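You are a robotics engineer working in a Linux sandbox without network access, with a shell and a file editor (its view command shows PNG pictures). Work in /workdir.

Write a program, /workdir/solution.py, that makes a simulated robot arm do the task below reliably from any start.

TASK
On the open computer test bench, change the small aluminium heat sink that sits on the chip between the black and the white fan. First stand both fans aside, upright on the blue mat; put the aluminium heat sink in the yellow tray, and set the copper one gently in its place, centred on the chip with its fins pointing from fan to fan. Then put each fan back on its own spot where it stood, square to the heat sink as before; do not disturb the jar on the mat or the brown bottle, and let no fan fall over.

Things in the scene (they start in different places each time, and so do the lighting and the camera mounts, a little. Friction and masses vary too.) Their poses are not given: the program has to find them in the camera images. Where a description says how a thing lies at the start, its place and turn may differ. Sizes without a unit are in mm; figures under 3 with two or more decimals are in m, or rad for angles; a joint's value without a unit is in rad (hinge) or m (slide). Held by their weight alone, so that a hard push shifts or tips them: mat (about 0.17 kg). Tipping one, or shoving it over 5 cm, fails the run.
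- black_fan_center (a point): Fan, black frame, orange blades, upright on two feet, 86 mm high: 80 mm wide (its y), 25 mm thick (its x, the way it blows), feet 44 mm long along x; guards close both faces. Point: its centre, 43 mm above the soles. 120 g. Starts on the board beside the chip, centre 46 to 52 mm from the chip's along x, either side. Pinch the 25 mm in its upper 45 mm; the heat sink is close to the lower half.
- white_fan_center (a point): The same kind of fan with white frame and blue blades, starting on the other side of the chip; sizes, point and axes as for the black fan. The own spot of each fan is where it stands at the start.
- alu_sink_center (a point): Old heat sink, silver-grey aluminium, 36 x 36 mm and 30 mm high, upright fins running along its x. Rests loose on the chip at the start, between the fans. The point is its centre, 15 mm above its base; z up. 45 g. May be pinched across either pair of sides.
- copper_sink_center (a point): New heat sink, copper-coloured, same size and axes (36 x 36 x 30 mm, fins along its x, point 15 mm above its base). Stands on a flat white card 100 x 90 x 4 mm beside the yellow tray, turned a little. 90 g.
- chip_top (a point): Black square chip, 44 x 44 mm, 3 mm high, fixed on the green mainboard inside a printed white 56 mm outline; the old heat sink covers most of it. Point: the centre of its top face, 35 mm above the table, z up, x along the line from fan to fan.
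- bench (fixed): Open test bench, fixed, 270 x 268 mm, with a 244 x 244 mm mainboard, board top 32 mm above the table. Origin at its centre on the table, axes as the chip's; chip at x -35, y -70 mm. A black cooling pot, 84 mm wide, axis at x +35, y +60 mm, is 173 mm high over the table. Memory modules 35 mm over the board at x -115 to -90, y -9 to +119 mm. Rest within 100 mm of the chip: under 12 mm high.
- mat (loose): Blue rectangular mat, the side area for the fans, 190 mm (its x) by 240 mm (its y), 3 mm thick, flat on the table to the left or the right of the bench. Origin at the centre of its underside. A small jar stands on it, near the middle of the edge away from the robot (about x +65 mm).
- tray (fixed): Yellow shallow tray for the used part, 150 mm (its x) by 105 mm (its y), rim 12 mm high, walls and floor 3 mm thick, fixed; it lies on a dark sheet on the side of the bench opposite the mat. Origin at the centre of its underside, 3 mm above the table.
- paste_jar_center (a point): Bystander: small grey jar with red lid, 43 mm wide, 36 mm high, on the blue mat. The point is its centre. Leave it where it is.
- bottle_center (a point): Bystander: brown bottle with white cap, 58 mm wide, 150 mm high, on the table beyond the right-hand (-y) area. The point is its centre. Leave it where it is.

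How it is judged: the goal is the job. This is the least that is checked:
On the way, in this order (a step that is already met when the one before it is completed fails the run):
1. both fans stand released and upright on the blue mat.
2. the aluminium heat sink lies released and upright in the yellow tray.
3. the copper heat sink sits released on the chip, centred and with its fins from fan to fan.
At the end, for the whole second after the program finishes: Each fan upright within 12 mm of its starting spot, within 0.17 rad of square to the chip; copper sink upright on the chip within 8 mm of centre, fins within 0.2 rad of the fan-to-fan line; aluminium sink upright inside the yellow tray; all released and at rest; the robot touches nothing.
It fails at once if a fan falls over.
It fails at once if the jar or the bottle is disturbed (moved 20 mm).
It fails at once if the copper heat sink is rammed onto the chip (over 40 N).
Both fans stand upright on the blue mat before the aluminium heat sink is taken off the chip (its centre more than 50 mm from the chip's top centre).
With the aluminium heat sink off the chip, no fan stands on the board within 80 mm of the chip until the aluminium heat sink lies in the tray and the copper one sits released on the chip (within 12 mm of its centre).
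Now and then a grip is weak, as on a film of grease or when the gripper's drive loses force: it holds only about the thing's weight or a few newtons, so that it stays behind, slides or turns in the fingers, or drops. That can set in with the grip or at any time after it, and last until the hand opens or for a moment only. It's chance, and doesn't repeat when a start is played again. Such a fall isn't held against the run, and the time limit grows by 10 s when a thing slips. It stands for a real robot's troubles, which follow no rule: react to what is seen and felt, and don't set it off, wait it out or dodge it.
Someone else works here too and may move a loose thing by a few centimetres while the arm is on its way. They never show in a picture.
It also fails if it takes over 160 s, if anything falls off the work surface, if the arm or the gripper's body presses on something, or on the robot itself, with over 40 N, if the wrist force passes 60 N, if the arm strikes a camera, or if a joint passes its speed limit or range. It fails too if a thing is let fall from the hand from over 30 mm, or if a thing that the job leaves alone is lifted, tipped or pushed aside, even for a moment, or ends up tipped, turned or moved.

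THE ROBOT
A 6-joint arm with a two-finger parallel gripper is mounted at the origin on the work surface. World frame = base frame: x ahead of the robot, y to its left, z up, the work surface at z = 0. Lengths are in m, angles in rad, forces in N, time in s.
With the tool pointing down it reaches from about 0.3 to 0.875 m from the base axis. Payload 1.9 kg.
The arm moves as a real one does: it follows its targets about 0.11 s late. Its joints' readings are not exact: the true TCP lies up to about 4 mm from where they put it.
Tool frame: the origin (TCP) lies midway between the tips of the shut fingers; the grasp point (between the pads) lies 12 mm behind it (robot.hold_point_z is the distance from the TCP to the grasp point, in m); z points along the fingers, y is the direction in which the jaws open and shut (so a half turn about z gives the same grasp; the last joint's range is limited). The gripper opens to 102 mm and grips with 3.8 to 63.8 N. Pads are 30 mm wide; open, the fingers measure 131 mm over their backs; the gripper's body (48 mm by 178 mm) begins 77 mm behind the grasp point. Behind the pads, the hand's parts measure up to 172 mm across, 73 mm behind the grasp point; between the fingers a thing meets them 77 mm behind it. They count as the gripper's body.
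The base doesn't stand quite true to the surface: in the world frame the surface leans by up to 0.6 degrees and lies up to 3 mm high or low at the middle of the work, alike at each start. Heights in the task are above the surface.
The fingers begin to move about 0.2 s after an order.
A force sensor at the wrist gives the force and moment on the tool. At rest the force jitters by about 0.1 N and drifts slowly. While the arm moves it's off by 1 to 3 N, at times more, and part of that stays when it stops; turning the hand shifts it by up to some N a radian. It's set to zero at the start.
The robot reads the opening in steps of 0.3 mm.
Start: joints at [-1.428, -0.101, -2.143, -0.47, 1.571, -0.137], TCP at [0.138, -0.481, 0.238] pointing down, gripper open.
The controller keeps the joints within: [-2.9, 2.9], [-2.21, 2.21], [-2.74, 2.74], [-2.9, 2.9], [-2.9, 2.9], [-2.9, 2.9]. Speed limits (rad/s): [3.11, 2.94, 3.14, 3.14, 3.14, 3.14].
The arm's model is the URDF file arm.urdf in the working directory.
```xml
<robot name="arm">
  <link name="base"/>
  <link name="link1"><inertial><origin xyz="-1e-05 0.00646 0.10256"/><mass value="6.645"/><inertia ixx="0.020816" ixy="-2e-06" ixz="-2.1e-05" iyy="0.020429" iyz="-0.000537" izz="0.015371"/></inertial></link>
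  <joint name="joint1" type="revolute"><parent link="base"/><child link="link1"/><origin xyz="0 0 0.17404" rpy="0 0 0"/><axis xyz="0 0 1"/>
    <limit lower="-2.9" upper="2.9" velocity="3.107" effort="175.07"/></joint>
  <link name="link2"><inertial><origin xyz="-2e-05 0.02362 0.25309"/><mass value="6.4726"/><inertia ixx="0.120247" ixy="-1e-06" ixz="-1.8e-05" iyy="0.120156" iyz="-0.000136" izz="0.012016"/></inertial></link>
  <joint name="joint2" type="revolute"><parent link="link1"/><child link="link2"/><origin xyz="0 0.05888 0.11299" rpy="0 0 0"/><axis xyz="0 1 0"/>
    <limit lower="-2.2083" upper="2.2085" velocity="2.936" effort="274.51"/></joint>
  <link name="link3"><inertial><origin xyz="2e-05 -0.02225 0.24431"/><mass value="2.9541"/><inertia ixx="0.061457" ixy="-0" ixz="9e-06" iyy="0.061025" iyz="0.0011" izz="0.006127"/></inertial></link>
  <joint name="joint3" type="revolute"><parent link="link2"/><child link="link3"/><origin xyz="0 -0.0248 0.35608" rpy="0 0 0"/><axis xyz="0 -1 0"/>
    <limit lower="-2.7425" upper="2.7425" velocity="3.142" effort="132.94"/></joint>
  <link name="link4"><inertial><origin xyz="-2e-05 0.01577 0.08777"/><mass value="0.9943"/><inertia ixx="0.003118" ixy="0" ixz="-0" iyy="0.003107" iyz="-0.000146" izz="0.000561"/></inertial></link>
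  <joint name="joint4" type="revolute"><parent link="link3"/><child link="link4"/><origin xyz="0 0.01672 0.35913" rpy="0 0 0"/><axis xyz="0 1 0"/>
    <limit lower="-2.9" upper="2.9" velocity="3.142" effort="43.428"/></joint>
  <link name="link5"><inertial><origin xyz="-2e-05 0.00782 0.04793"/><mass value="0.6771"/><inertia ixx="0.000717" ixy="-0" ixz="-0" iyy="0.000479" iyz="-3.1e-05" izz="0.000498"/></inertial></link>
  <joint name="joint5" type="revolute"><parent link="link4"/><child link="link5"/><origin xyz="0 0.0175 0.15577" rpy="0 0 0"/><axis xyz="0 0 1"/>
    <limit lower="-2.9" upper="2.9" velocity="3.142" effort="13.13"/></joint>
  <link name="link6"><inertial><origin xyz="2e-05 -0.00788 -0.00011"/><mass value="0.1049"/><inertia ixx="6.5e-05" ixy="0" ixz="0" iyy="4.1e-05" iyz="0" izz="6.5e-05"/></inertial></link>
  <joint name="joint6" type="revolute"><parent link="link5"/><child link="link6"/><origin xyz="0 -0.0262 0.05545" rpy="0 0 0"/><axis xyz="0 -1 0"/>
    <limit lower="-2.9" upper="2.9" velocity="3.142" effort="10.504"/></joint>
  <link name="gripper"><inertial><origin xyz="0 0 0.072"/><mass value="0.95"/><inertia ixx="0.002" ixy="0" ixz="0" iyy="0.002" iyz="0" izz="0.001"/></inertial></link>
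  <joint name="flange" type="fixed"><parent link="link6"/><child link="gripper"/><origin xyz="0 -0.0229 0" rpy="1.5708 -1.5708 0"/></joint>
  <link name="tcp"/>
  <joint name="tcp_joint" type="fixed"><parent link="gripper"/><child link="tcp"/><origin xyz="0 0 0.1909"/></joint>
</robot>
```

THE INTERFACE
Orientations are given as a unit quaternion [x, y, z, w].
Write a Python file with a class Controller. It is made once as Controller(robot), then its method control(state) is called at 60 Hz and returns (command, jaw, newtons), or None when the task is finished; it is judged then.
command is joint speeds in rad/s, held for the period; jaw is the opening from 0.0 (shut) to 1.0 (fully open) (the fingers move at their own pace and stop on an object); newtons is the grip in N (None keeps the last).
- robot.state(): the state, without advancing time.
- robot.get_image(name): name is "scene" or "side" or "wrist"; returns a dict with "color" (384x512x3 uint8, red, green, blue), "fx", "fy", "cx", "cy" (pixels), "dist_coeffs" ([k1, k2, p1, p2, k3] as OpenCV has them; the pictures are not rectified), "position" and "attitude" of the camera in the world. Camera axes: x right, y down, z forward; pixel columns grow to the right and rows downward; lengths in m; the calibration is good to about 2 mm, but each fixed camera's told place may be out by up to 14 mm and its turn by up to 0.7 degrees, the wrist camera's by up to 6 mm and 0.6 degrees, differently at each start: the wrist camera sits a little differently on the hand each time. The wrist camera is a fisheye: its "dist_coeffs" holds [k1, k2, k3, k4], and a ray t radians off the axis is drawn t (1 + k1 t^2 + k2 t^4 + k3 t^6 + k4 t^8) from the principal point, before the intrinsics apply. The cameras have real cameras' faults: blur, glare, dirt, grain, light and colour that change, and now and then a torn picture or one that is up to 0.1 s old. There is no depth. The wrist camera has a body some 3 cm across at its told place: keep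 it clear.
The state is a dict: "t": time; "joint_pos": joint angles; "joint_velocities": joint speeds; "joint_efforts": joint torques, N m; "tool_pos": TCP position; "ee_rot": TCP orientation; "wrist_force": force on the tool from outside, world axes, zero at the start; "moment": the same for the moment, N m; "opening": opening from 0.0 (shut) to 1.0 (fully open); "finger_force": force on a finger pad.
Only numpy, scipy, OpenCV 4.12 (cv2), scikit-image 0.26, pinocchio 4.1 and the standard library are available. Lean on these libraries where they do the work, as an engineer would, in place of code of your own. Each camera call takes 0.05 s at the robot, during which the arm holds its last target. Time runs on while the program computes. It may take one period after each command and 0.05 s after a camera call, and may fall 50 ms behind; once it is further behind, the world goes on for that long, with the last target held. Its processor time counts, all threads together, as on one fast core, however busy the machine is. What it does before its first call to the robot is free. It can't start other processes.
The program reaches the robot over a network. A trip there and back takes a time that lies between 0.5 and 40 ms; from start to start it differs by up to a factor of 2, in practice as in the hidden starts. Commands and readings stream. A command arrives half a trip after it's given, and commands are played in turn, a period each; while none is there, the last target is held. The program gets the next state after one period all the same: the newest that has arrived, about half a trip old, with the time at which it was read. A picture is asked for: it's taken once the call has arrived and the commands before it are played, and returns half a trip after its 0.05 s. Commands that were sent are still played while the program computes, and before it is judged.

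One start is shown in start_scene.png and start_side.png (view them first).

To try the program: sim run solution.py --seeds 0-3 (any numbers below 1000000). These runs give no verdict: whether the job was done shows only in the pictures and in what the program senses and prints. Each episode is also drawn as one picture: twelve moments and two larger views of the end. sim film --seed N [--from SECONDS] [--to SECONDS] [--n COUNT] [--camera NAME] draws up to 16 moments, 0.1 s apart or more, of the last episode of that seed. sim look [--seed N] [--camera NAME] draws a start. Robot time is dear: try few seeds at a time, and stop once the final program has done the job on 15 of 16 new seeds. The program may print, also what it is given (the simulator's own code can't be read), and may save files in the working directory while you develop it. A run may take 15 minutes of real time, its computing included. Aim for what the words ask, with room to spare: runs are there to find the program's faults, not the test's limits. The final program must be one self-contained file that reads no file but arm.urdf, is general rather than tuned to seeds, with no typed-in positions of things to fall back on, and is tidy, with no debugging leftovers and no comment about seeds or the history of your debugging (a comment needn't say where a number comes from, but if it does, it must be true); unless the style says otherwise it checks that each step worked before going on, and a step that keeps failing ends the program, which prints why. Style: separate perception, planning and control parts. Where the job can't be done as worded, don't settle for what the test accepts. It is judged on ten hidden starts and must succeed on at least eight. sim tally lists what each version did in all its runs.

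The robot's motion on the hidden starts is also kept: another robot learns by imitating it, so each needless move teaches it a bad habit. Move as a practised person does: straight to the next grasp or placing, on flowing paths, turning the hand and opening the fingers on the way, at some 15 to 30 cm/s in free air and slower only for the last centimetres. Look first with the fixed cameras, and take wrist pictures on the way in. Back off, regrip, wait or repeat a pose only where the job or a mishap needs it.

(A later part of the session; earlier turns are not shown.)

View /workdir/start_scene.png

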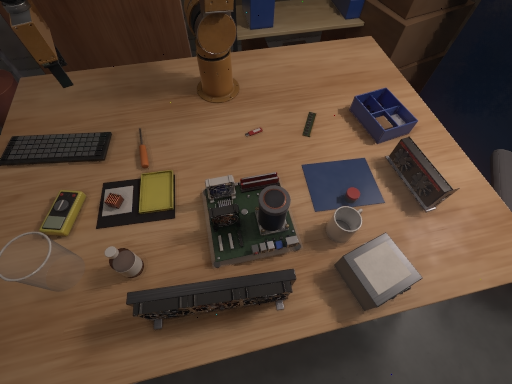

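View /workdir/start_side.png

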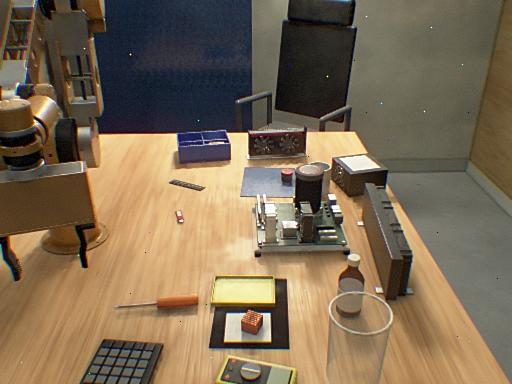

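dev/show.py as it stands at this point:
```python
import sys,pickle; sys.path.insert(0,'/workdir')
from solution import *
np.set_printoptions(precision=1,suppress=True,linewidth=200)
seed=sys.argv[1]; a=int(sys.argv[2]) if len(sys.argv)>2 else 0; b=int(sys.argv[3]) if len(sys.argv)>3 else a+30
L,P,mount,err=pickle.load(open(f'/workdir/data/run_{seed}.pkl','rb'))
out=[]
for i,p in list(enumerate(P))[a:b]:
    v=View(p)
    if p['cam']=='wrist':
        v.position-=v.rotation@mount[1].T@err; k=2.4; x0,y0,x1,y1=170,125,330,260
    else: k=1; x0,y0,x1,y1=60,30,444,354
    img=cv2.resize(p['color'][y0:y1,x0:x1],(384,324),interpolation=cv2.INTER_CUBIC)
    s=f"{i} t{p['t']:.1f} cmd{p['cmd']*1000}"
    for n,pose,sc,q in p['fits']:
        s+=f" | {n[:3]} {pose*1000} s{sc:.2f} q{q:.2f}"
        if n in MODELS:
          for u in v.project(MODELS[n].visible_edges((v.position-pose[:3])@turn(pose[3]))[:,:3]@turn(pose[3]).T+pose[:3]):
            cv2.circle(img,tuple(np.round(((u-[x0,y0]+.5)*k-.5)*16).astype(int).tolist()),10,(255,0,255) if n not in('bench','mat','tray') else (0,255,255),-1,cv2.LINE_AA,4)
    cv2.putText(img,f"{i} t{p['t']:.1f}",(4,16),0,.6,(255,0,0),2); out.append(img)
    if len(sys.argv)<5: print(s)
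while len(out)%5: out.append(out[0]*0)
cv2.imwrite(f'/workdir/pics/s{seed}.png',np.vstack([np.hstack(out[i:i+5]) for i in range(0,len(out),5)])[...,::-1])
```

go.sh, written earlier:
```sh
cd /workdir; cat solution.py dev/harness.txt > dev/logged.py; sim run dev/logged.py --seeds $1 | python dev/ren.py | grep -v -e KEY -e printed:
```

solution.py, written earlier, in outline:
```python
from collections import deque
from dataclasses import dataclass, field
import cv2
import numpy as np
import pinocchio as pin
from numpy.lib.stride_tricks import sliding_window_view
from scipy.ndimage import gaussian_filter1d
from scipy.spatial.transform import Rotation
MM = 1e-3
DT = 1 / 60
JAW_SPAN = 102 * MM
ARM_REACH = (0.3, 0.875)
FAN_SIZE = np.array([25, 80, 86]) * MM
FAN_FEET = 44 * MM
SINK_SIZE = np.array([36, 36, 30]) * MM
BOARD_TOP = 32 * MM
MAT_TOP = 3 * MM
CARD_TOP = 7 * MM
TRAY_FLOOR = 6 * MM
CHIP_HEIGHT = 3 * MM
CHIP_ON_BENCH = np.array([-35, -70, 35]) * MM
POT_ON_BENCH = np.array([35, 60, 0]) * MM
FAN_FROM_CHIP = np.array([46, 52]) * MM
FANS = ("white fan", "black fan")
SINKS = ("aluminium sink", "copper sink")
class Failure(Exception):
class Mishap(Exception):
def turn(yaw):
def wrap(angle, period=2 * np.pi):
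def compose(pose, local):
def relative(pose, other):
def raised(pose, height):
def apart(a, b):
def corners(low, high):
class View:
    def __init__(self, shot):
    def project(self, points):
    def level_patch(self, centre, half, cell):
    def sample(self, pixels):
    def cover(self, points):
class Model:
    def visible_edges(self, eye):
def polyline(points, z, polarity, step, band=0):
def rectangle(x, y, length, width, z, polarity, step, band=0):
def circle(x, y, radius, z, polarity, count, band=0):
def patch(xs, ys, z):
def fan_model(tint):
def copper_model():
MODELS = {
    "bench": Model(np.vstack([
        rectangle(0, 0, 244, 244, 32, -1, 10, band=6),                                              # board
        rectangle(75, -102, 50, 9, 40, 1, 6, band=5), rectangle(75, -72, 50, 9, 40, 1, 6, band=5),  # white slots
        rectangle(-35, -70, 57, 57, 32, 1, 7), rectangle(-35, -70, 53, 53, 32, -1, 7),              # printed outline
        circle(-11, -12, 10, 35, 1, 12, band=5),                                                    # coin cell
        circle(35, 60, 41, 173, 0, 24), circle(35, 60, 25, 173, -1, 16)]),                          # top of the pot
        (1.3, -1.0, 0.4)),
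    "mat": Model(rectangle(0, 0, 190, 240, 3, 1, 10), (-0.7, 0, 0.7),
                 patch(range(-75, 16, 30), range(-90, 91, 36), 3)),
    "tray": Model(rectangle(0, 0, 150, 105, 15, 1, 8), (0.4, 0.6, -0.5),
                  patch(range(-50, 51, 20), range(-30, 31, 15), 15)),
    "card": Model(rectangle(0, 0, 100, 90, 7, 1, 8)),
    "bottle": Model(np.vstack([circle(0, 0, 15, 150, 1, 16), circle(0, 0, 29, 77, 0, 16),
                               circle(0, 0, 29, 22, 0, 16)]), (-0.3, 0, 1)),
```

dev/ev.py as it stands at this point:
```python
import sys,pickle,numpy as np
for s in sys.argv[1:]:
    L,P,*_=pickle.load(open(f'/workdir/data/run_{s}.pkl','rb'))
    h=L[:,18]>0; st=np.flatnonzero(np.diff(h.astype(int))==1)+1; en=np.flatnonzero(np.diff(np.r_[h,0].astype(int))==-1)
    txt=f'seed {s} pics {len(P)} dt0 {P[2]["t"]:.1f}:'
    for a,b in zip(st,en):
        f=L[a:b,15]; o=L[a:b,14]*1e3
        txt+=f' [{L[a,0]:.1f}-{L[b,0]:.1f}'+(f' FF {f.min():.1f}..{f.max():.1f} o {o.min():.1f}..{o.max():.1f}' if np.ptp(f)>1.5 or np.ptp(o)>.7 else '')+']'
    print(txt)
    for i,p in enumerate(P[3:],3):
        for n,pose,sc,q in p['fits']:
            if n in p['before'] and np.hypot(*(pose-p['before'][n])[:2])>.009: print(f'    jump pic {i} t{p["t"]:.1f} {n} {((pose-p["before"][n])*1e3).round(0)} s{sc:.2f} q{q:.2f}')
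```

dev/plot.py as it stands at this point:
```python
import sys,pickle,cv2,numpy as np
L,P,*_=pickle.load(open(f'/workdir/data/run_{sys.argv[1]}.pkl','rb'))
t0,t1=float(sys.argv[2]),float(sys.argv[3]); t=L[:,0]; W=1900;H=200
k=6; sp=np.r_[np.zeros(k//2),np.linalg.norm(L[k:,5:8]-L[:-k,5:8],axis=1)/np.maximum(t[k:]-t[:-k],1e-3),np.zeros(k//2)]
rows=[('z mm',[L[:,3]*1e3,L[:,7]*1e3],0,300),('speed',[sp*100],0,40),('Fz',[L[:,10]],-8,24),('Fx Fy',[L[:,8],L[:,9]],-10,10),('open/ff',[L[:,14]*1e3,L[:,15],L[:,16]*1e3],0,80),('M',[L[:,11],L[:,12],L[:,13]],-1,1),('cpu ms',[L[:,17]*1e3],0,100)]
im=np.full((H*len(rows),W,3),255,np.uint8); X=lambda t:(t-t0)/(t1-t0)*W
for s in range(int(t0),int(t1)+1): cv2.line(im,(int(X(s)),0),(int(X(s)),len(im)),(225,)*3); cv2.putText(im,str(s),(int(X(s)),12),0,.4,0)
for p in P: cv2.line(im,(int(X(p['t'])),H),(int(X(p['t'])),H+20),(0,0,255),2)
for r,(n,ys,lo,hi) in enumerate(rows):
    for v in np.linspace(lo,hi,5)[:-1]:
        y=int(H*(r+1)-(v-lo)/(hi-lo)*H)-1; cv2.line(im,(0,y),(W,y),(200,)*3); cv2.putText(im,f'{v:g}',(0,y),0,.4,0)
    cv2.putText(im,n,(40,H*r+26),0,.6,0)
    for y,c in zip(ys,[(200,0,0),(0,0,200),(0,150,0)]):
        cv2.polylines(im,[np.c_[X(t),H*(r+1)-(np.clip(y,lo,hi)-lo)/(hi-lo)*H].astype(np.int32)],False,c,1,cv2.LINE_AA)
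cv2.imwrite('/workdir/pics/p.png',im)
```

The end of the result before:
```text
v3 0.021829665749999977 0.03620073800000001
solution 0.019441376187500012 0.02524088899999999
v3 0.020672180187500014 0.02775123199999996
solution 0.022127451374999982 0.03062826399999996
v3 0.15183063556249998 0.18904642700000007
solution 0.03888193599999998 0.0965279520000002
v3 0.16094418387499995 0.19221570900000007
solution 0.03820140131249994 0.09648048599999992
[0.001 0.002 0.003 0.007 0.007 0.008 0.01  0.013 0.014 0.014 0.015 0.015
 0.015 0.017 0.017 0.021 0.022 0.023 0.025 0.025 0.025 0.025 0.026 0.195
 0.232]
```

```bash
cd /workdir; python - <<'E'
s=open('dev/harness.txt').read()
s=s.replace("if c is None: s.dump();","if c is None: [s.eyes.robot.get_image(n) for n in ('wrist','scene','side')]; s.dump();")
open('dev/harness.txt','w').write(s)
E
bash dev/go.sh 100-115 | grep -v homes; python dev/ev.py $(seq 100 115) | sed 's/ \[[0-9.-]*\]//g'
cat > dev/fin.py <<'E'
import sys,pickle; sys.path.insert(0,'/workdir')
from solution import *
rows=[]
for s in sys.argv[1:]:
    L,P,mount,err=pickle.load(open(f'/workdir/data/run_{s}.pkl','rb'))
    b0=P[1]['before']; chip=compose(b0['bench'],CHIP_ON_BENCH); t=[]
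    for p in (P[0],P[-2]): t.append(View(p).level_patch(raised(chip,.05),110,.001)[0])
    mid=b0['tray']; t.append(View(P[-2]).level_patch(raised(mid,.02),110,.001)[0])
    v=View(P[-3]); v.position-=v.rotation@mount[1].T@err
    t.append(v.level_patch(compose(P[-3]['before']['bench'],CHIP_ON_BENCH+[0,0,.03]),110,.0008)[0])
    im=np.hstack([np.clip(x*max(1,90/x.mean()),0,255) for x in t]).astype(np.uint8); cv2.putText(im,s,(2,18),0,.7,(255,0,255),2); rows.append(im)
cv2.imwrite('/workdir/pics/p.png',np.vstack([np.hstack(rows[i:i+2]) for i in range(0,len(rows),2)])[...,::-1])
E
python dev/fin.py $(seq 100 115)
```

View /workdir/pics/p.png

```text
seed 100: ran (46.28 s, 0.17 s of it while the program computed)
  {'wrist_N': 11.62, 'joint_speed': 0.26}
    Done.
    bla z-0.6 e+0.2+0.5 -0.05 | whi z-1.3 e-0.3-1.1 +0.00 | alu z+1.3 e+0.1-0.2 -0.01 | cop z-0.2 e-0.3-1.1 -0.01 | whi z+2.0 e-0.2-0.3 -0.00 | bla z+1.3 e-0.8-2.0 +0.01
    end at 44.8
seed 101: ran (48.6 s, 0.25 s of it while the program computed)
  {'wrist_N': 10.13, 'joint_speed': 0.57}
    20.3 s, aluminium sink: the grip is weak, squeezing harder
    Done.
    whi z-0.7 e-0.3-0.2 +0.02 | bla z-1.3 e-0.3-2.8 -0.00 | alu z-3.6 e-0.3-0.4 +0.01 | cop z+0.6 e+0.5+0.1 +0.01 | bla z+2.0 e+1.0-2.4 +0.03 | whi z+1.4 e-0.1-0.4 +0.01
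    end at 47.1
seed 102: ran (43.26 s, 0.26 s of it while the program computed)
  {'wrist_N': 12.7, 'joint_speed': 0.38}
    Done.
    whi z+1.7 e-0.2-1.0 +0.01 | bla z+0.2 e-0.3-0.0 +0.01 | alu z-3.5 e-0.3-0.4 -0.01 | cop z+0.7 e-0.3+0.1 -0.01 | bla z+0.5 e-0.8+0.7 +0.01 | whi z-0.7 e-0.4-1.1 +0.01
    end at 41.8
seed 103: ran (46.47 s, 0.25 s of it while the program computed)
  {'wrist_N': 10.13, 'joint_speed': 0.31}
    Done.
    whi z-0.5 e-0.0-1.3 -0.00 | bla z-1.4 e-0.4-2.8 +0.01 | alu z+0.5 e+0.4-1.1 -0.03 | cop z-0.3 e-0.0+2.5 +0.01 | bla z+2.1 e+0.8-1.1 -0.02 | whi z+1.3 e-0.0-0.9 +0.01
    end at 45.0
seed 104: ran (46.7 s, 0.24 s of it while the program computed)
  {'wrist_N': 11.23, 'joint_speed': 0.29}
    Done.
    bla z-0.3 e-0.4-1.2 -0.01 | whi z-1.3 e-0.5-1.0 +0.01 | alu z+1.2 e+0.6-0.2 +0.00 | cop z-1.2 e-0.3-2.4 -0.00 | whi z+2.0 e-0.1+0.4 +0.00 | bla z+1.3 e-0.5+0.1 +0.00
    end at 45.2
seed 105: ran (51.77 s, 0.4 s of it while the program computed)
  {'wrist_N': 15.23, 'joint_speed': 0.51}
    30.0 s, copper sink: it does not stand on its spot
    Done.
    whi z+1.2 e+0.1-0.9 +0.00 | bla z-0.1 e-0.5-0.5 +0.01 | alu z-0.2 e+1.0-1.1 +0.01 | cop z+0.4 e-0.2-0.0 +0.00 | bla z+0.6 e+0.5-1.7 +0.02 | whi z-0.5 e+0.1-0.8 +0.02
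    end at 50.3
seed 106: ran (47.34 s, 0.25 s of it while the program computed)
  {'wrist_N': 15.42, 'joint_speed': 0.28}
    Done.
    whi z-0.8 e-0.1+0.3 -0.01 | bla z-1.8 e-1.4-1.1 +0.00 | alu z+1.7 e+0.5-0.3 +0.01 | cop z-0.6 e+0.4-0.2 +0.01 | bla z+2.7 e-0.7-0.9 +0.03 | whi z+1.7 e-0.0-0.0 +0.01
    end at 45.8
seed 107: ran (44.21 s, 0.2 s of it while the program computed)
  {'wrist_N': 10.85, 'joint_speed': 0.25}
    17.6 s, aluminium sink: the grip is weak, squeezing harder
    Done.
    bla z+1.1 e-0.9-5.1 -0.00 | whi z+0.1 e-0.1-0.1 +0.02 | alu z+0.7 e+0.5-0.5 -0.02 | cop z+1.8 e+0.9-0.9 +0.03 | whi z+0.6 e-0.0-1.2 -0.00 | bla z-0.7 e-0.8-1.3 -0.01
    end at 42.7
seed 108: ran (48.63 s, 0.23 s of it while the program computed)
  {'wrist_N': 9.99, 'joint_speed': 0.54}
    20.6 s, aluminium sink: the grip is weak, squeezing harder
    Done.
    whi z-0.5 e-0.6-0.3 -0.00 | bla z-1.3 e+0.1-0.1 -0.00 | alu z-3.8 e+0.1-0.3 -0.01 | cop z+1.6 e-0.3-0.4 -0.01 | bla z+2.0 e-0.5-1.0 +0.01 | whi z+1.2 e-0.1+0.3 -0.00
    end at 47.1
seed 109: ran (46.17 s, 0.24 s of it while the program computed)
  {'wrist_N': 14.75, 'joint_speed': 0.26}
    Done.
    whi z-0.3 e+0.1-1.5 -0.01 | bla z-1.3 e-0.8-0.3 -0.01 | alu z+1.3 e+0.5-0.1 -0.00 | cop z-0.2 e+0.2+0.6 -0.01 | bla z+2.0 e-0.1-0.1 -0.02 | whi z+1.3 e-0.2-0.4 +0.00
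    end at 44.7
seed 110: ran (47.92 s, 0.25 s of it while the program computed)
  {'wrist_N': 12.92, 'joint_speed': 0.38}
    26.4 s, copper sink: the grip is weak, squeezing harder
    Done.
    bla z-0.7 e-0.6-2.7 -0.01 | whi z-1.4 e-0.1-1.1 +0.00 | alu z+1.4 e+0.0+4.7 -0.00 | cop z-3.6 e+0.1+1.7 +0.02 | whi z+2.1 e+0.0+0.0 -0.00 | bla z+1.4 e+0.1-1.5 -0.00
    end at 46.4
seed 111: ran (47.96 s, 0.23 s of it while the program computed)
  {'wrist_N': 10.78, 'joint_speed': 0.28}
    Done.
    whi z-0.2 e-0.1-0.7 +0.00 | bla z-1.0 e-0.8-1.6 +0.00 | alu z-1.4 e+0.2-0.9 +0.01 | cop z+1.5 e-0.2+1.4 +0.01 | bla z+1.6 e+0.7+2.0 -0.00 | whi z+0.9 e+0.0-0.7 +0.01
    end at 46.5
seed 112: ran (44.19 s, 0.18 s of it while the program computed)
  {'wrist_N': 15.33, 'joint_speed': 0.3}
    Done.
    whi z+1.6 e+0.2-1.3 +0.00 | bla z+0.0 e-1.3-0.3 +0.04 | alu z+0.6 e+0.5+0.8 +0.01 | cop z-0.2 e+0.1-0.1 +0.00 | bla z+0.5 e+0.7+1.2 -0.01 | whi z-0.6 e-0.4-1.7 +0.01
    end at 42.7
seed 113: ran (46.6 s, 0.23 s of it while the program computed)
  {'wrist_N': 12.55, 'joint_speed': 0.3}
    Done.
    whi z-0.3 e-0.3-1.9 +0.00 | bla z-1.3 e-0.0-5.2 +0.01 | alu z+1.2 e+0.3+1.1 -0.01 | cop z+0.0 e+0.1-1.9 -0.00 | bla z+2.1 e-1.7+0.4 -0.01 | whi z+1.3 e-0.1-1.3 +0.01
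    end at 45.1
seed 114: ran (43.29 s, 0.24 s of it while the program computed)
  {'wrist_N': 10.04, 'joint_speed': 0.29}
    Done.
    whi z+1.1 e+0.1-0.3 -0.00 | bla z+0.0 e-1.3-1.7 +0.05 | alu z-3.4 e-0.3-0.4 +0.02 | cop z+1.2 e+0.0+0.7 -0.00 | bla z+0.7 e-1.0+1.9 +0.02 | whi z-0.4 e+0.0-1.5 +0.01
    end at 41.8
seed 115: ran (47.03 s, 0.23 s of it while the program computed)
  {'wrist_N': 12.4, 'joint_speed': 0.53}
    Done.
    bla z-0.4 e-0.3-2.4 -0.01 | whi z-1.0 e-0.3-0.2 -0.00 | alu z-0.2 e+0.9-0.6 -0.01 | cop z+0.4 e-1.0-0.2 -0.01 | whi z+1.7 e+0.2-0.5 -0.00 | bla z+1.0 e-1.3+2.0 +0.03
    end at 45.5
16 run
seed 100 pics 24 dt0 2.4:
seed 101 pics 24 dt0 2.5: [20.1-24.1 FF 7.6..15.0 o 35.9..35.9]
seed 102 pics 24 dt0 2.3:
    jump pic 10 t15.7 bench [ -4. -34.   3.  36.] s0.43 q0.34
seed 103 pics 24 dt0 2.6:
    jump pic 4 t6.5 mat [-1. 10. -0.  3.] s0.49 q0.86
seed 104 pics 24 dt0 2.5:
seed 105 pics 30 dt0 2.5:
    jump pic 14 t23.0 copper sink [  4. -19.   0. 107.] s1.00 q0.64
    jump pic 14 t23.0 copper sink [   4.  -19.    0. 1687.] s0.85 q0.57
seed 106 pics 24 dt0 2.1:
    jump pic 14 t24.7 copper sink [-18.  -7.  -0. -13.] s1.16 q0.85
seed 107 pics 24 dt0 2.4: [17.5-21.6 FF 1.7..45.0 o 35.9..36.2]
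    jump pic 14 t23.1 copper sink [-2.  9. -0. 11.] s1.15 q0.83
seed 108 pics 24 dt0 2.7: [20.4-24.7 FF 7.1..15.0 o 35.9..35.9]
seed 109 pics 24 dt0 2.3:
seed 110 pics 24 dt0 2.4: [26.2-29.6 FF 11.5..15.0 o 35.9..35.9]
    jump pic 4 t6.5 mat [-5. 10. -0. 12.] s0.47 q0.93
    jump pic 12 t21.9 tray [  2. -10.   0.  16.] s0.66 q0.89
seed 111 pics 24 dt0 2.8:
    jump pic 12 t22.2 tray [-12.  -4.  -0.   8.] s0.65 q0.96
seed 112 pics 24 dt0 2.6:
seed 113 pics 24 dt0 2.2:
    jump pic 14 t24.3 copper sink [-20. -10.   0.  28.] s1.14 q0.87
seed 114 pics 24 dt0 2.6:
seed 115 pics 24 dt0 2.4:
```

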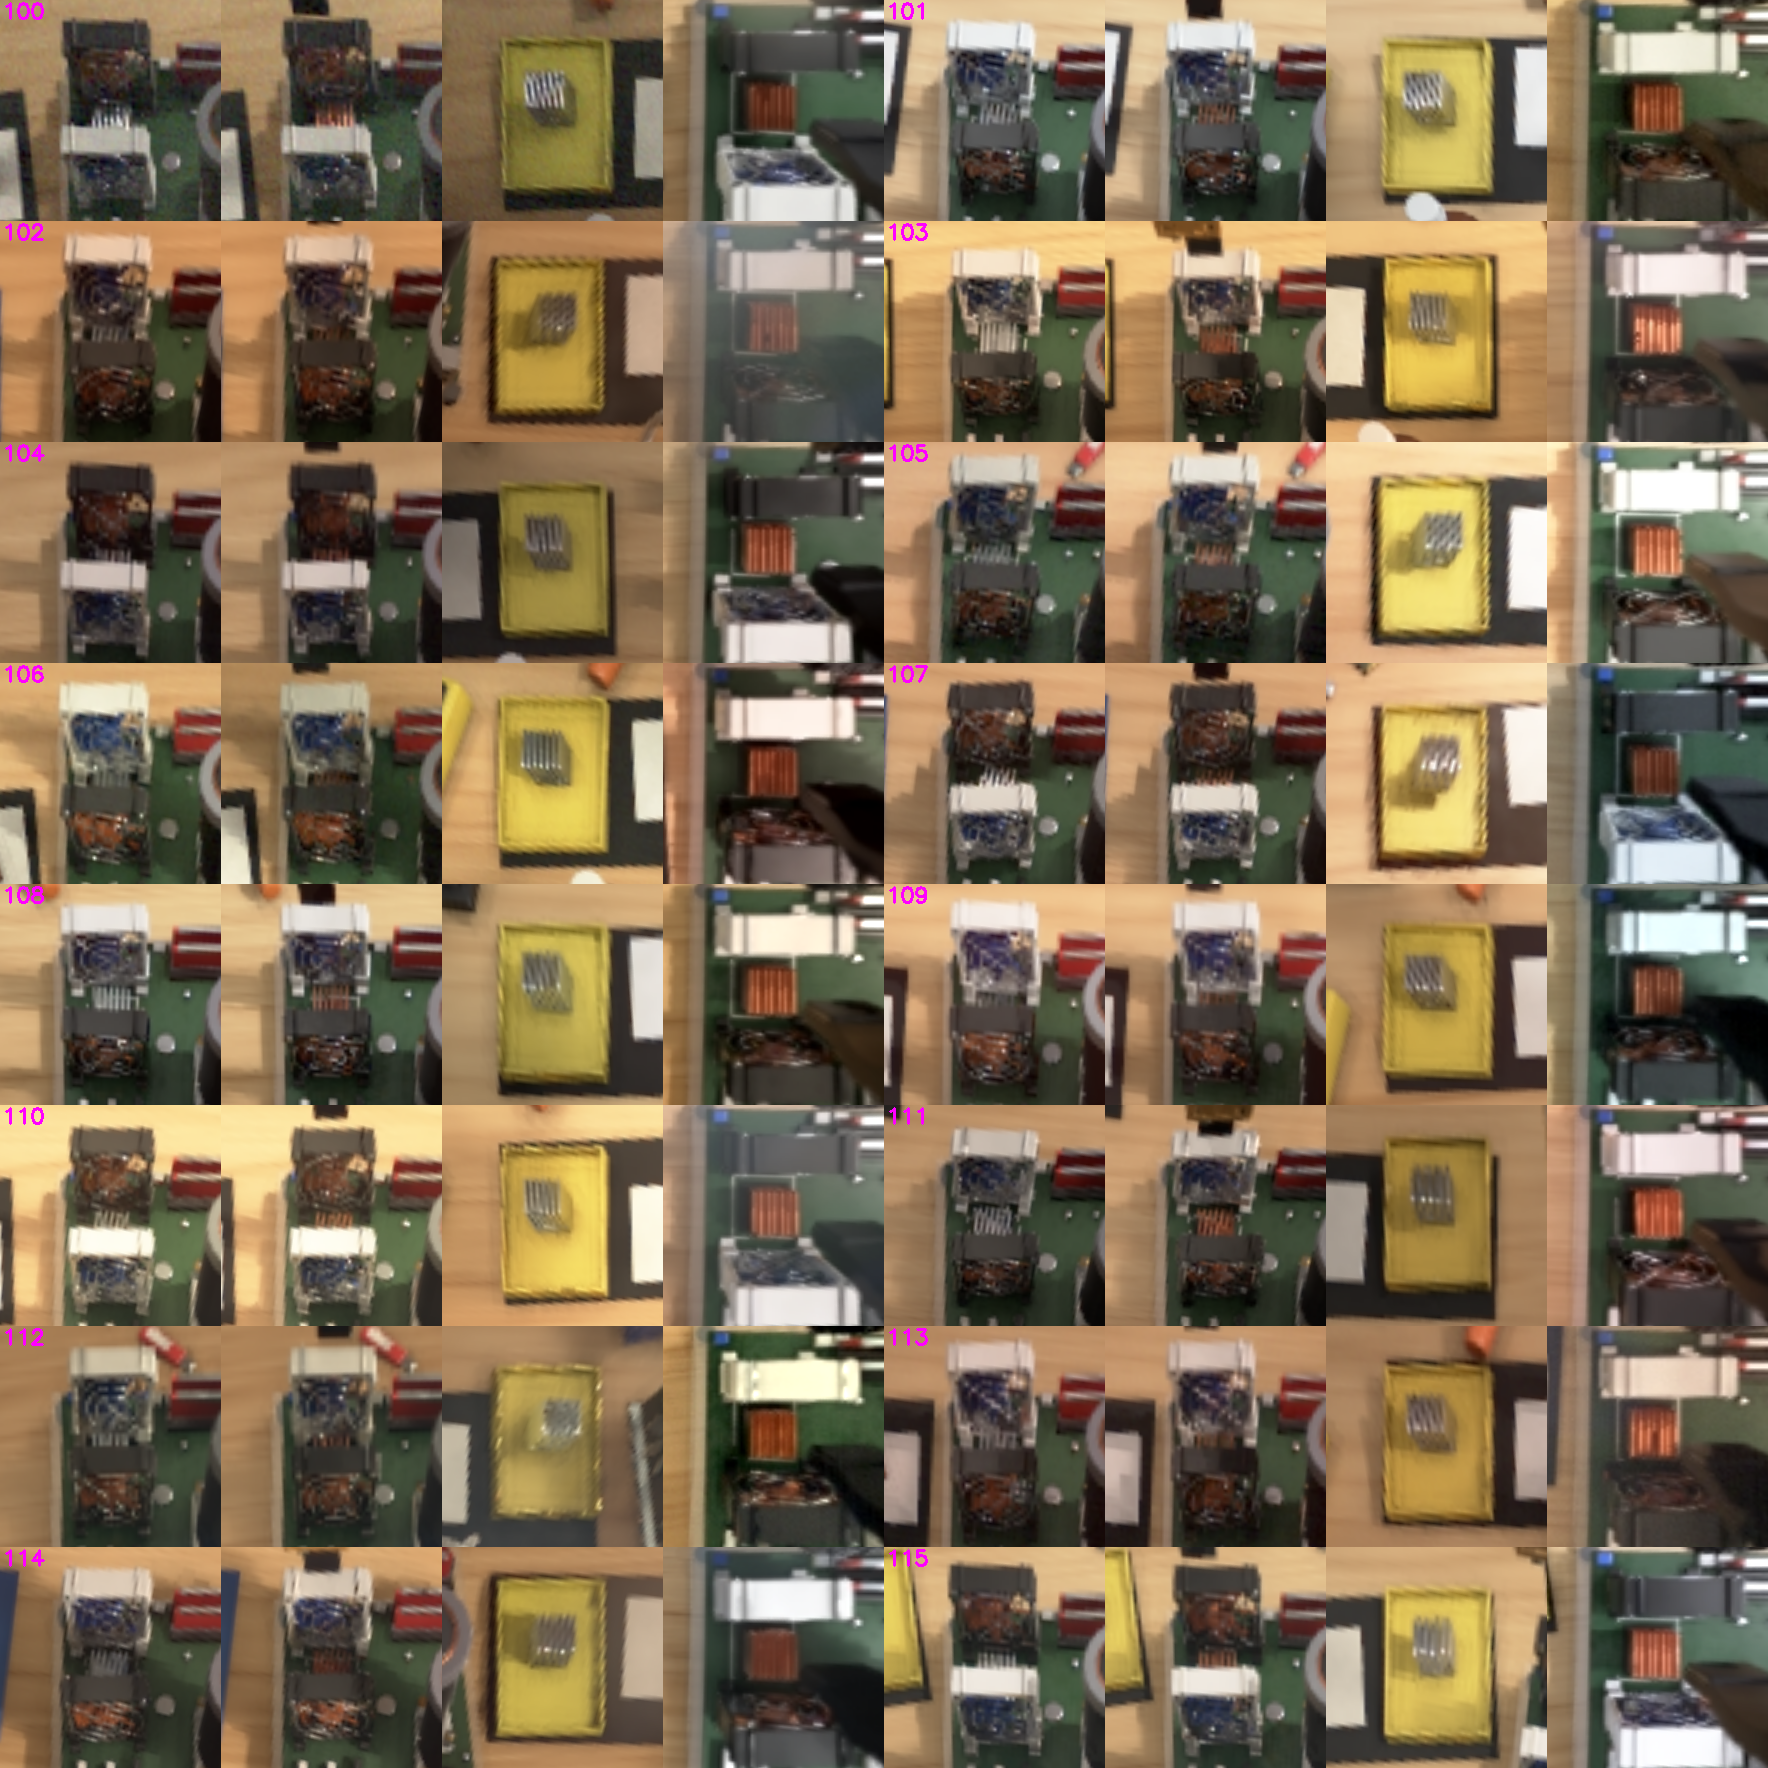

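```bash
cd /workdir; python dev/show.py 105 14 19; OPENBLAS_NUM_THREADS=1 python - <<'E'
import sys,pickle; sys.path.insert(0,'/workdir')
from solution import *
w={}
for s in range(100,116):
    L,P,*_=pickle.load(open(f'/workdir/data/run_{s}.pkl','rb')); b=P[1]['before']; A,B=View(P[0]),View(P[-2])
    for n,m,g,r in (('bottle',MODELS['bottle'],b['bottle'],.03),('mug',MODELS['mug'],b['mug'],.03),('mat',MODELS['mat'],b['mat'],.03),('jar',Model(circle(0,0,21,39,1,20),(1.2,-.6,-.6)),compose(b['mat'],[.065,0,0]),.06)):
        q=[refine(v,m,search(v,m,g,r,[g[3]],.002)[0],np.array([.01,.01,1e-4,.02]))[0] for v in (A,B)]
        w.setdefault(n,[]).append(round(apart(*q)*1e3,1))
for n,v in w.items(): print(n,v)
E
sim run solution.py --seeds 116 ; rm -rf __pycache__; sim tally solution.py
```

View /workdir/pics/s105.png

```text
14 t23.0 cmd[  489.2   413.9   114.9 -1851.7] | cop [ 491.4  424.9    9.5 -252.2] s1.00 q0.64 | cop [ 491.5  424.8    9.5 1328. ] s0.85 q0.57
15 t23.3 cmd[  489.9   436.4    84.8 -1878.2] | cop [ 492.8  432.3    9.5 1336.8] s0.96 q0.58
16 t23.8 cmd[  492.8   432.1    54.5 -1804.8] | cop [ 493.6  432.8    9.5 1317.3] s0.86 q0.68
17 t29.5 cmd[514.5 -19.9  91.5  29.3] | ben [548.1  50.6   1.9  26.7] s0.80 q0.67 | cop [  508.7   -20.     37.5 -3110.4] s0.98 q0.82
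18 t30.0 cmd[514.5 -19.9 128.4  29.3] | ben [548.1  50.6   1.6  26.8] s0.75 q0.70 | cop [508.7 -21.4  37.3  54.3] s0.84 q0.91
bottle [0.4, 0.1, 0.1, 0.0, 0.0, 0.3, 0.6, 0.0, 0.0, 0.0, 0.0, 0.3, 0.0, 0.1, 0.0, 0.0]
mug [0.0, 0.0, 0.0, 0.0, 0.0, 0.0, 0.0, 0.0, 0.0, 0.0, 0.0, 0.0, 0.0, 0.0, 0.0, 0.0]
mat [0.1, 0.0, 0.0, 0.0, 0.0, 0.5, 0.1, 0.0, 0.0, 0.0, 0.1, 0.0, 0.0, 0.0, 0.0, 0.0]
jar [0.2, 0.0, 5.0, 0.1, 0.0, 0.1, 0.1, 0.1, 0.0, 0.0, 0.0, 0.0, 3.9, 0.0, 0.1, 0.0]
seed 116: ran (44.43 s, 0.21 s of it while the program computed)
  peaks (forces smoothed over 0.04 s; joint_speed as a share of its limit): {'wrist_N': 11.09, 'joint_speed': 0.22}
  printed:
    Done.
seed 116 drawn, picture: /workdir/pics/film_80_116.png
1 run
version 1, dev/snap.py: 2 runs, on seeds 0-1; peak wrist force 0 N, highest fall 0 mm, largest shift of a thing to be left alone 0 mm
version 2, dev/snap.py: 24 runs, on seeds 0-23; peak wrist force 0 N, highest fall 0 mm, largest shift of a thing to be left alone 0 mm
version 3, dev/survey.py: 1 runs, on seeds 0; peak wrist force 2 N, highest fall 0 mm, largest shift of a thing to be left alone 0 mm
version 4, dev/logged.py: 2 runs, on seeds 0-1; peak wrist force 22 N, highest fall 0 mm, largest shift of a thing to be left alone 451 mm
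version 5, dev/logged.py: 4 runs, on seeds 0-3; peak wrist force 12 N, highest fall 0 mm, largest shift of a thing to be left alone 447 mm
version 6, dev/logged.py: 8 runs, on seeds 4-11; peak wrist force 22 N, highest fall 0 mm, largest shift of a thing to be left alone 442 mm
version 7, dev/logged.py: 12 runs, on seeds 2,6,10,12-20; peak wrist force 15 N, highest fall 0 mm, largest shift of a thing to be left alone 6 mm
version 8, dev/injected.py: 2 runs, on seeds 30-31; peak wrist force 14 N, highest fall 0 mm, largest shift of a thing to be left alone 4 mm
version 9, dev/injected.py: 4 runs, on seeds 32-35; peak wrist force 13 N, highest fall 101 mm, largest shift of a thing to be left alone 472 mm
version 10, dev/injected.py: 4 runs, on seeds 33,35-37; peak wrist force 13 N, highest fall 27 mm, largest shift of a thing to be left alone 3 mm
version 11, dev/logged.py: 16 runs, on seeds 100-115; peak wrist force 15 N, highest fall 0 mm, largest shift of a thing to be left alone 5 mm
version 12, solution.py as it stands: 1 runs, on seeds 116; peak wrist force 11 N, highest fall 0 mm, largest shift of a thing to be left alone 3 mm
```

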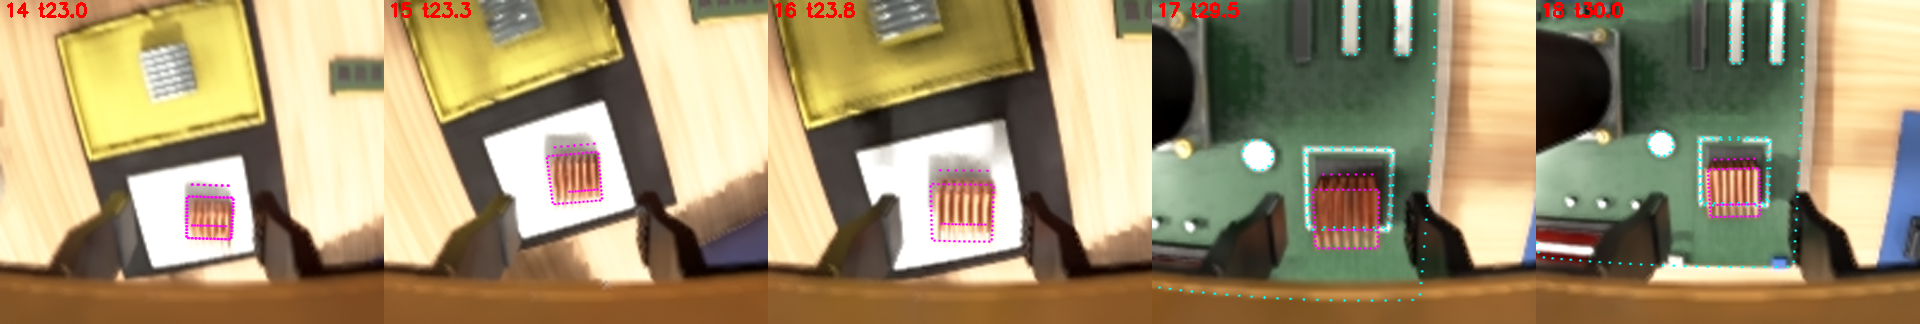

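```bash
cd /workdir; OPENBLAS_NUM_THREADS=1 python -B - <<'E'
import sys,pickle; sys.path.insert(0,'/workdir')
from solution import *
rows=[]
for s in (102,112):
    L,P,mount,err=pickle.load(open(f'/workdir/data/run_{s}.pkl','rb')); g=compose(P[1]['before']['mat'],[.05,0,.039])
    a,b=[View(p).level_patch(g,160,.0005)[0] for p in (P[0],P[-2])]
    rows.append(np.hstack([a,b,np.clip(128+2*(b*a.mean()/b.mean()-a),0,255)]))
    # closest approach of the hand/fan to the jar's possible strip
    m=P[-1]['before']['mat']; d=np.array([relative(m,np.r_[r[5:8],0]) for r in L]); low=(abs(d[:,1])<.13)&(d[:,2]<.10)&(abs(d[:,0])<.12)
    print(s,'largest TCP x on the mat while low (jar edge is at about 43):',(d[low,0].max()*1e3).round())
cv2.imwrite('pics/p.png',np.vstack(rows).astype(np.uint8)[...,::-1])
# fan start-to-end shift from the scene camera alone
out=[]
for s in range(100,116):
    L,P,*_=pickle.load(open(f'/workdir/data/run_{s}.pkl','rb')); r=[]
    for n in FANS:
        g=raised(P[1]['before'][n],.086); a,b=[View(p).level_patch(g,h,.001)[0].mean(2) for p,h in ((P[0],48),(P[-2],60))]
        c=cv2.matchTemplate(b[30:-20],a[30:-20],cv2.TM_CCOEFF_NORMED); r.append(np.hypot(*(np.array(np.unravel_index(c.argmax(),c.shape))-12)))
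    out.append(round(float(max(r)),1))
print('fan shift mm',out)
E
```

View /workdir/pics/p.png

View /workdir/pics/film_80_116.png

```text
102 largest TCP x on the mat while low (jar edge is at about 43): -23.0
112 largest TCP x on the mat while low (jar edge is at about 43): -26.0
fan shift mm [1.0, 1.0, 0.0, 3.0, 1.4, 1.0, 2.0, 1.4, 1.0, 1.0, 0.0, 4.1, 1.0, 1.0, 2.2, 3.0]
```

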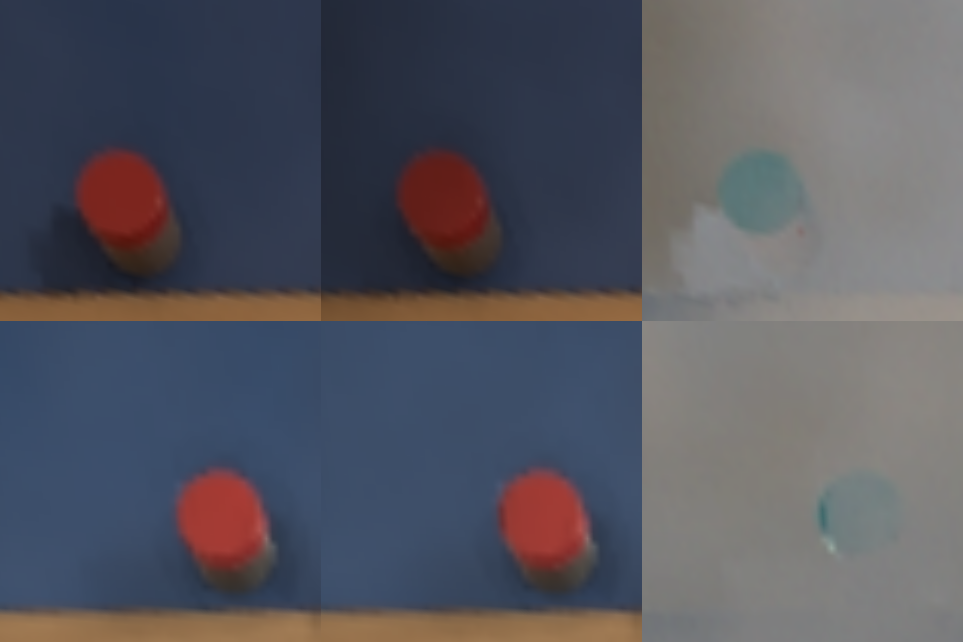

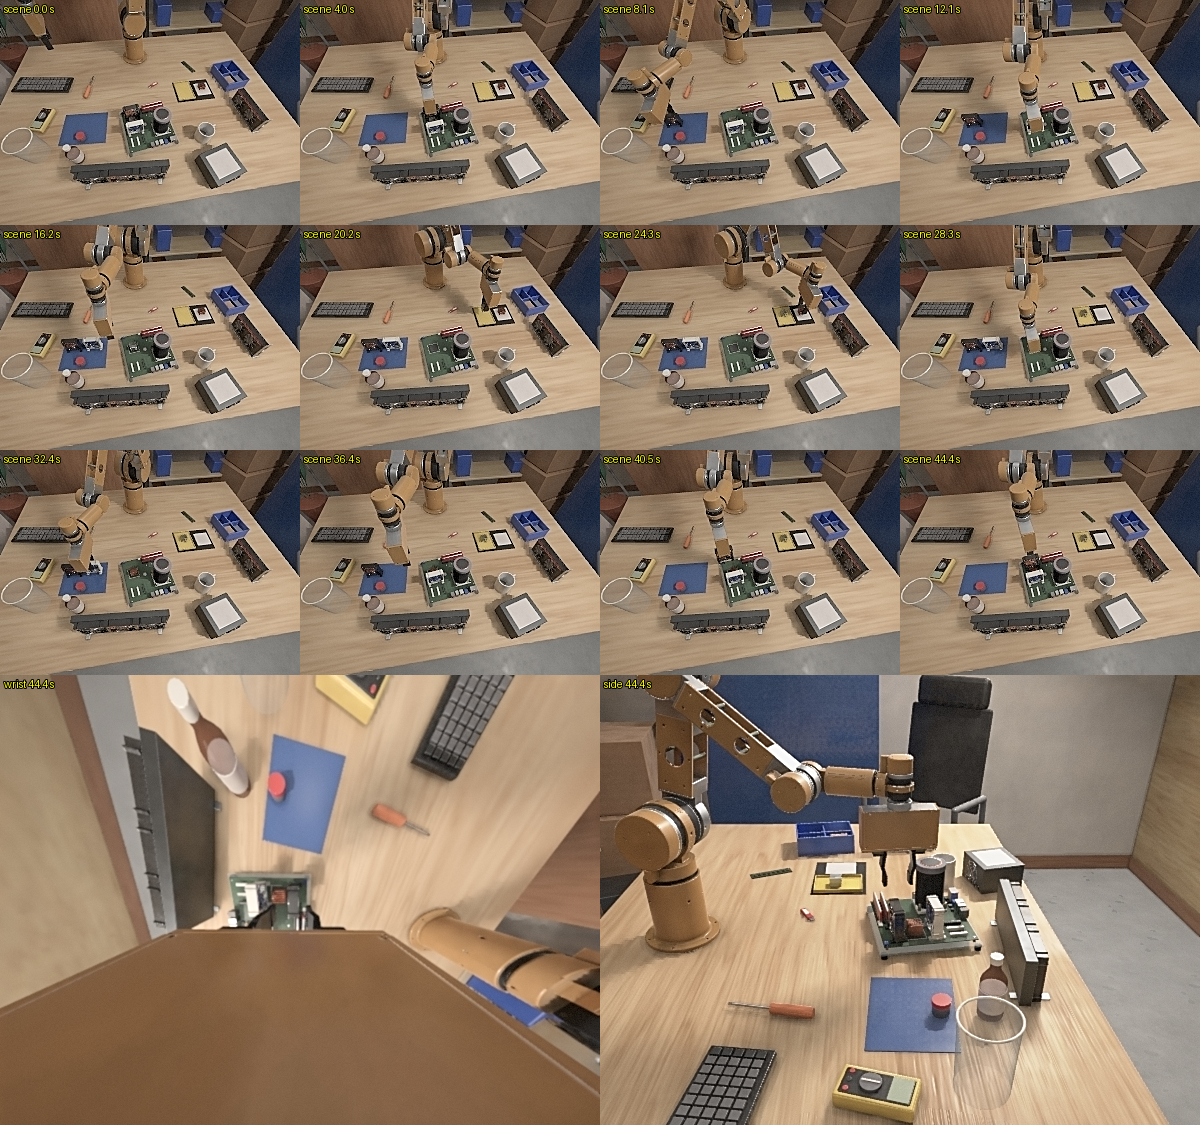

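```bash
cd /workdir && python -m py_compile solution.py && wc -l solution.py && grep -n -i -E "seed|debug|imwrite|open\(|np\.save|TODO" solution.py; sim tally | tail -30
```

```text
1004 solution.py
version 1, dev/snap.py: 2 runs, on seeds 0-1; peak wrist force 0 N, highest fall 0 mm, largest shift of a thing to be left alone 0 mm
version 2, dev/snap.py: 24 runs, on seeds 0-23; peak wrist force 0 N, highest fall 0 mm, largest shift of a thing to be left alone 0 mm
version 3, dev/survey.py: 1 runs, on seeds 0; peak wrist force 2 N, highest fall 0 mm, largest shift of a thing to be left alone 0 mm
version 4, dev/logged.py: 2 runs, on seeds 0-1; peak wrist force 22 N, highest fall 0 mm, largest shift of a thing to be left alone 451 mm
version 5, dev/logged.py: 4 runs, on seeds 0-3; peak wrist force 12 N, highest fall 0 mm, largest shift of a thing to be left alone 447 mm
version 6, dev/logged.py: 8 runs, on seeds 4-11; peak wrist force 22 N, highest fall 0 mm, largest shift of a thing to be left alone 442 mm
version 7, dev/logged.py: 12 runs, on seeds 2,6,10,12-20; peak wrist force 15 N, highest fall 0 mm, largest shift of a thing to be left alone 6 mm
version 8, dev/injected.py: 2 runs, on seeds 30-31; peak wrist force 14 N, highest fall 0 mm, largest shift of a thing to be left alone 4 mm
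version 9, dev/injected.py: 4 runs, on seeds 32-35; peak wrist force 13 N, highest fall 101 mm, largest shift of a thing to be left alone 472 mm
version 10, dev/injected.py: 4 runs, on seeds 33,35-37; peak wrist force 13 N, highest fall 27 mm, largest shift of a thing to be left alone 3 mm
version 11, dev/logged.py: 16 runs, on seeds 100-115; peak wrist force 15 N, highest fall 0 mm, largest shift of a thing to be left alone 5 mm
version 12, solution.py as it stands: 1 runs, on seeds 116; peak wrist force 11 N, highest fall 0 mm, largest shift of a thing to be left alone 3 mm
```

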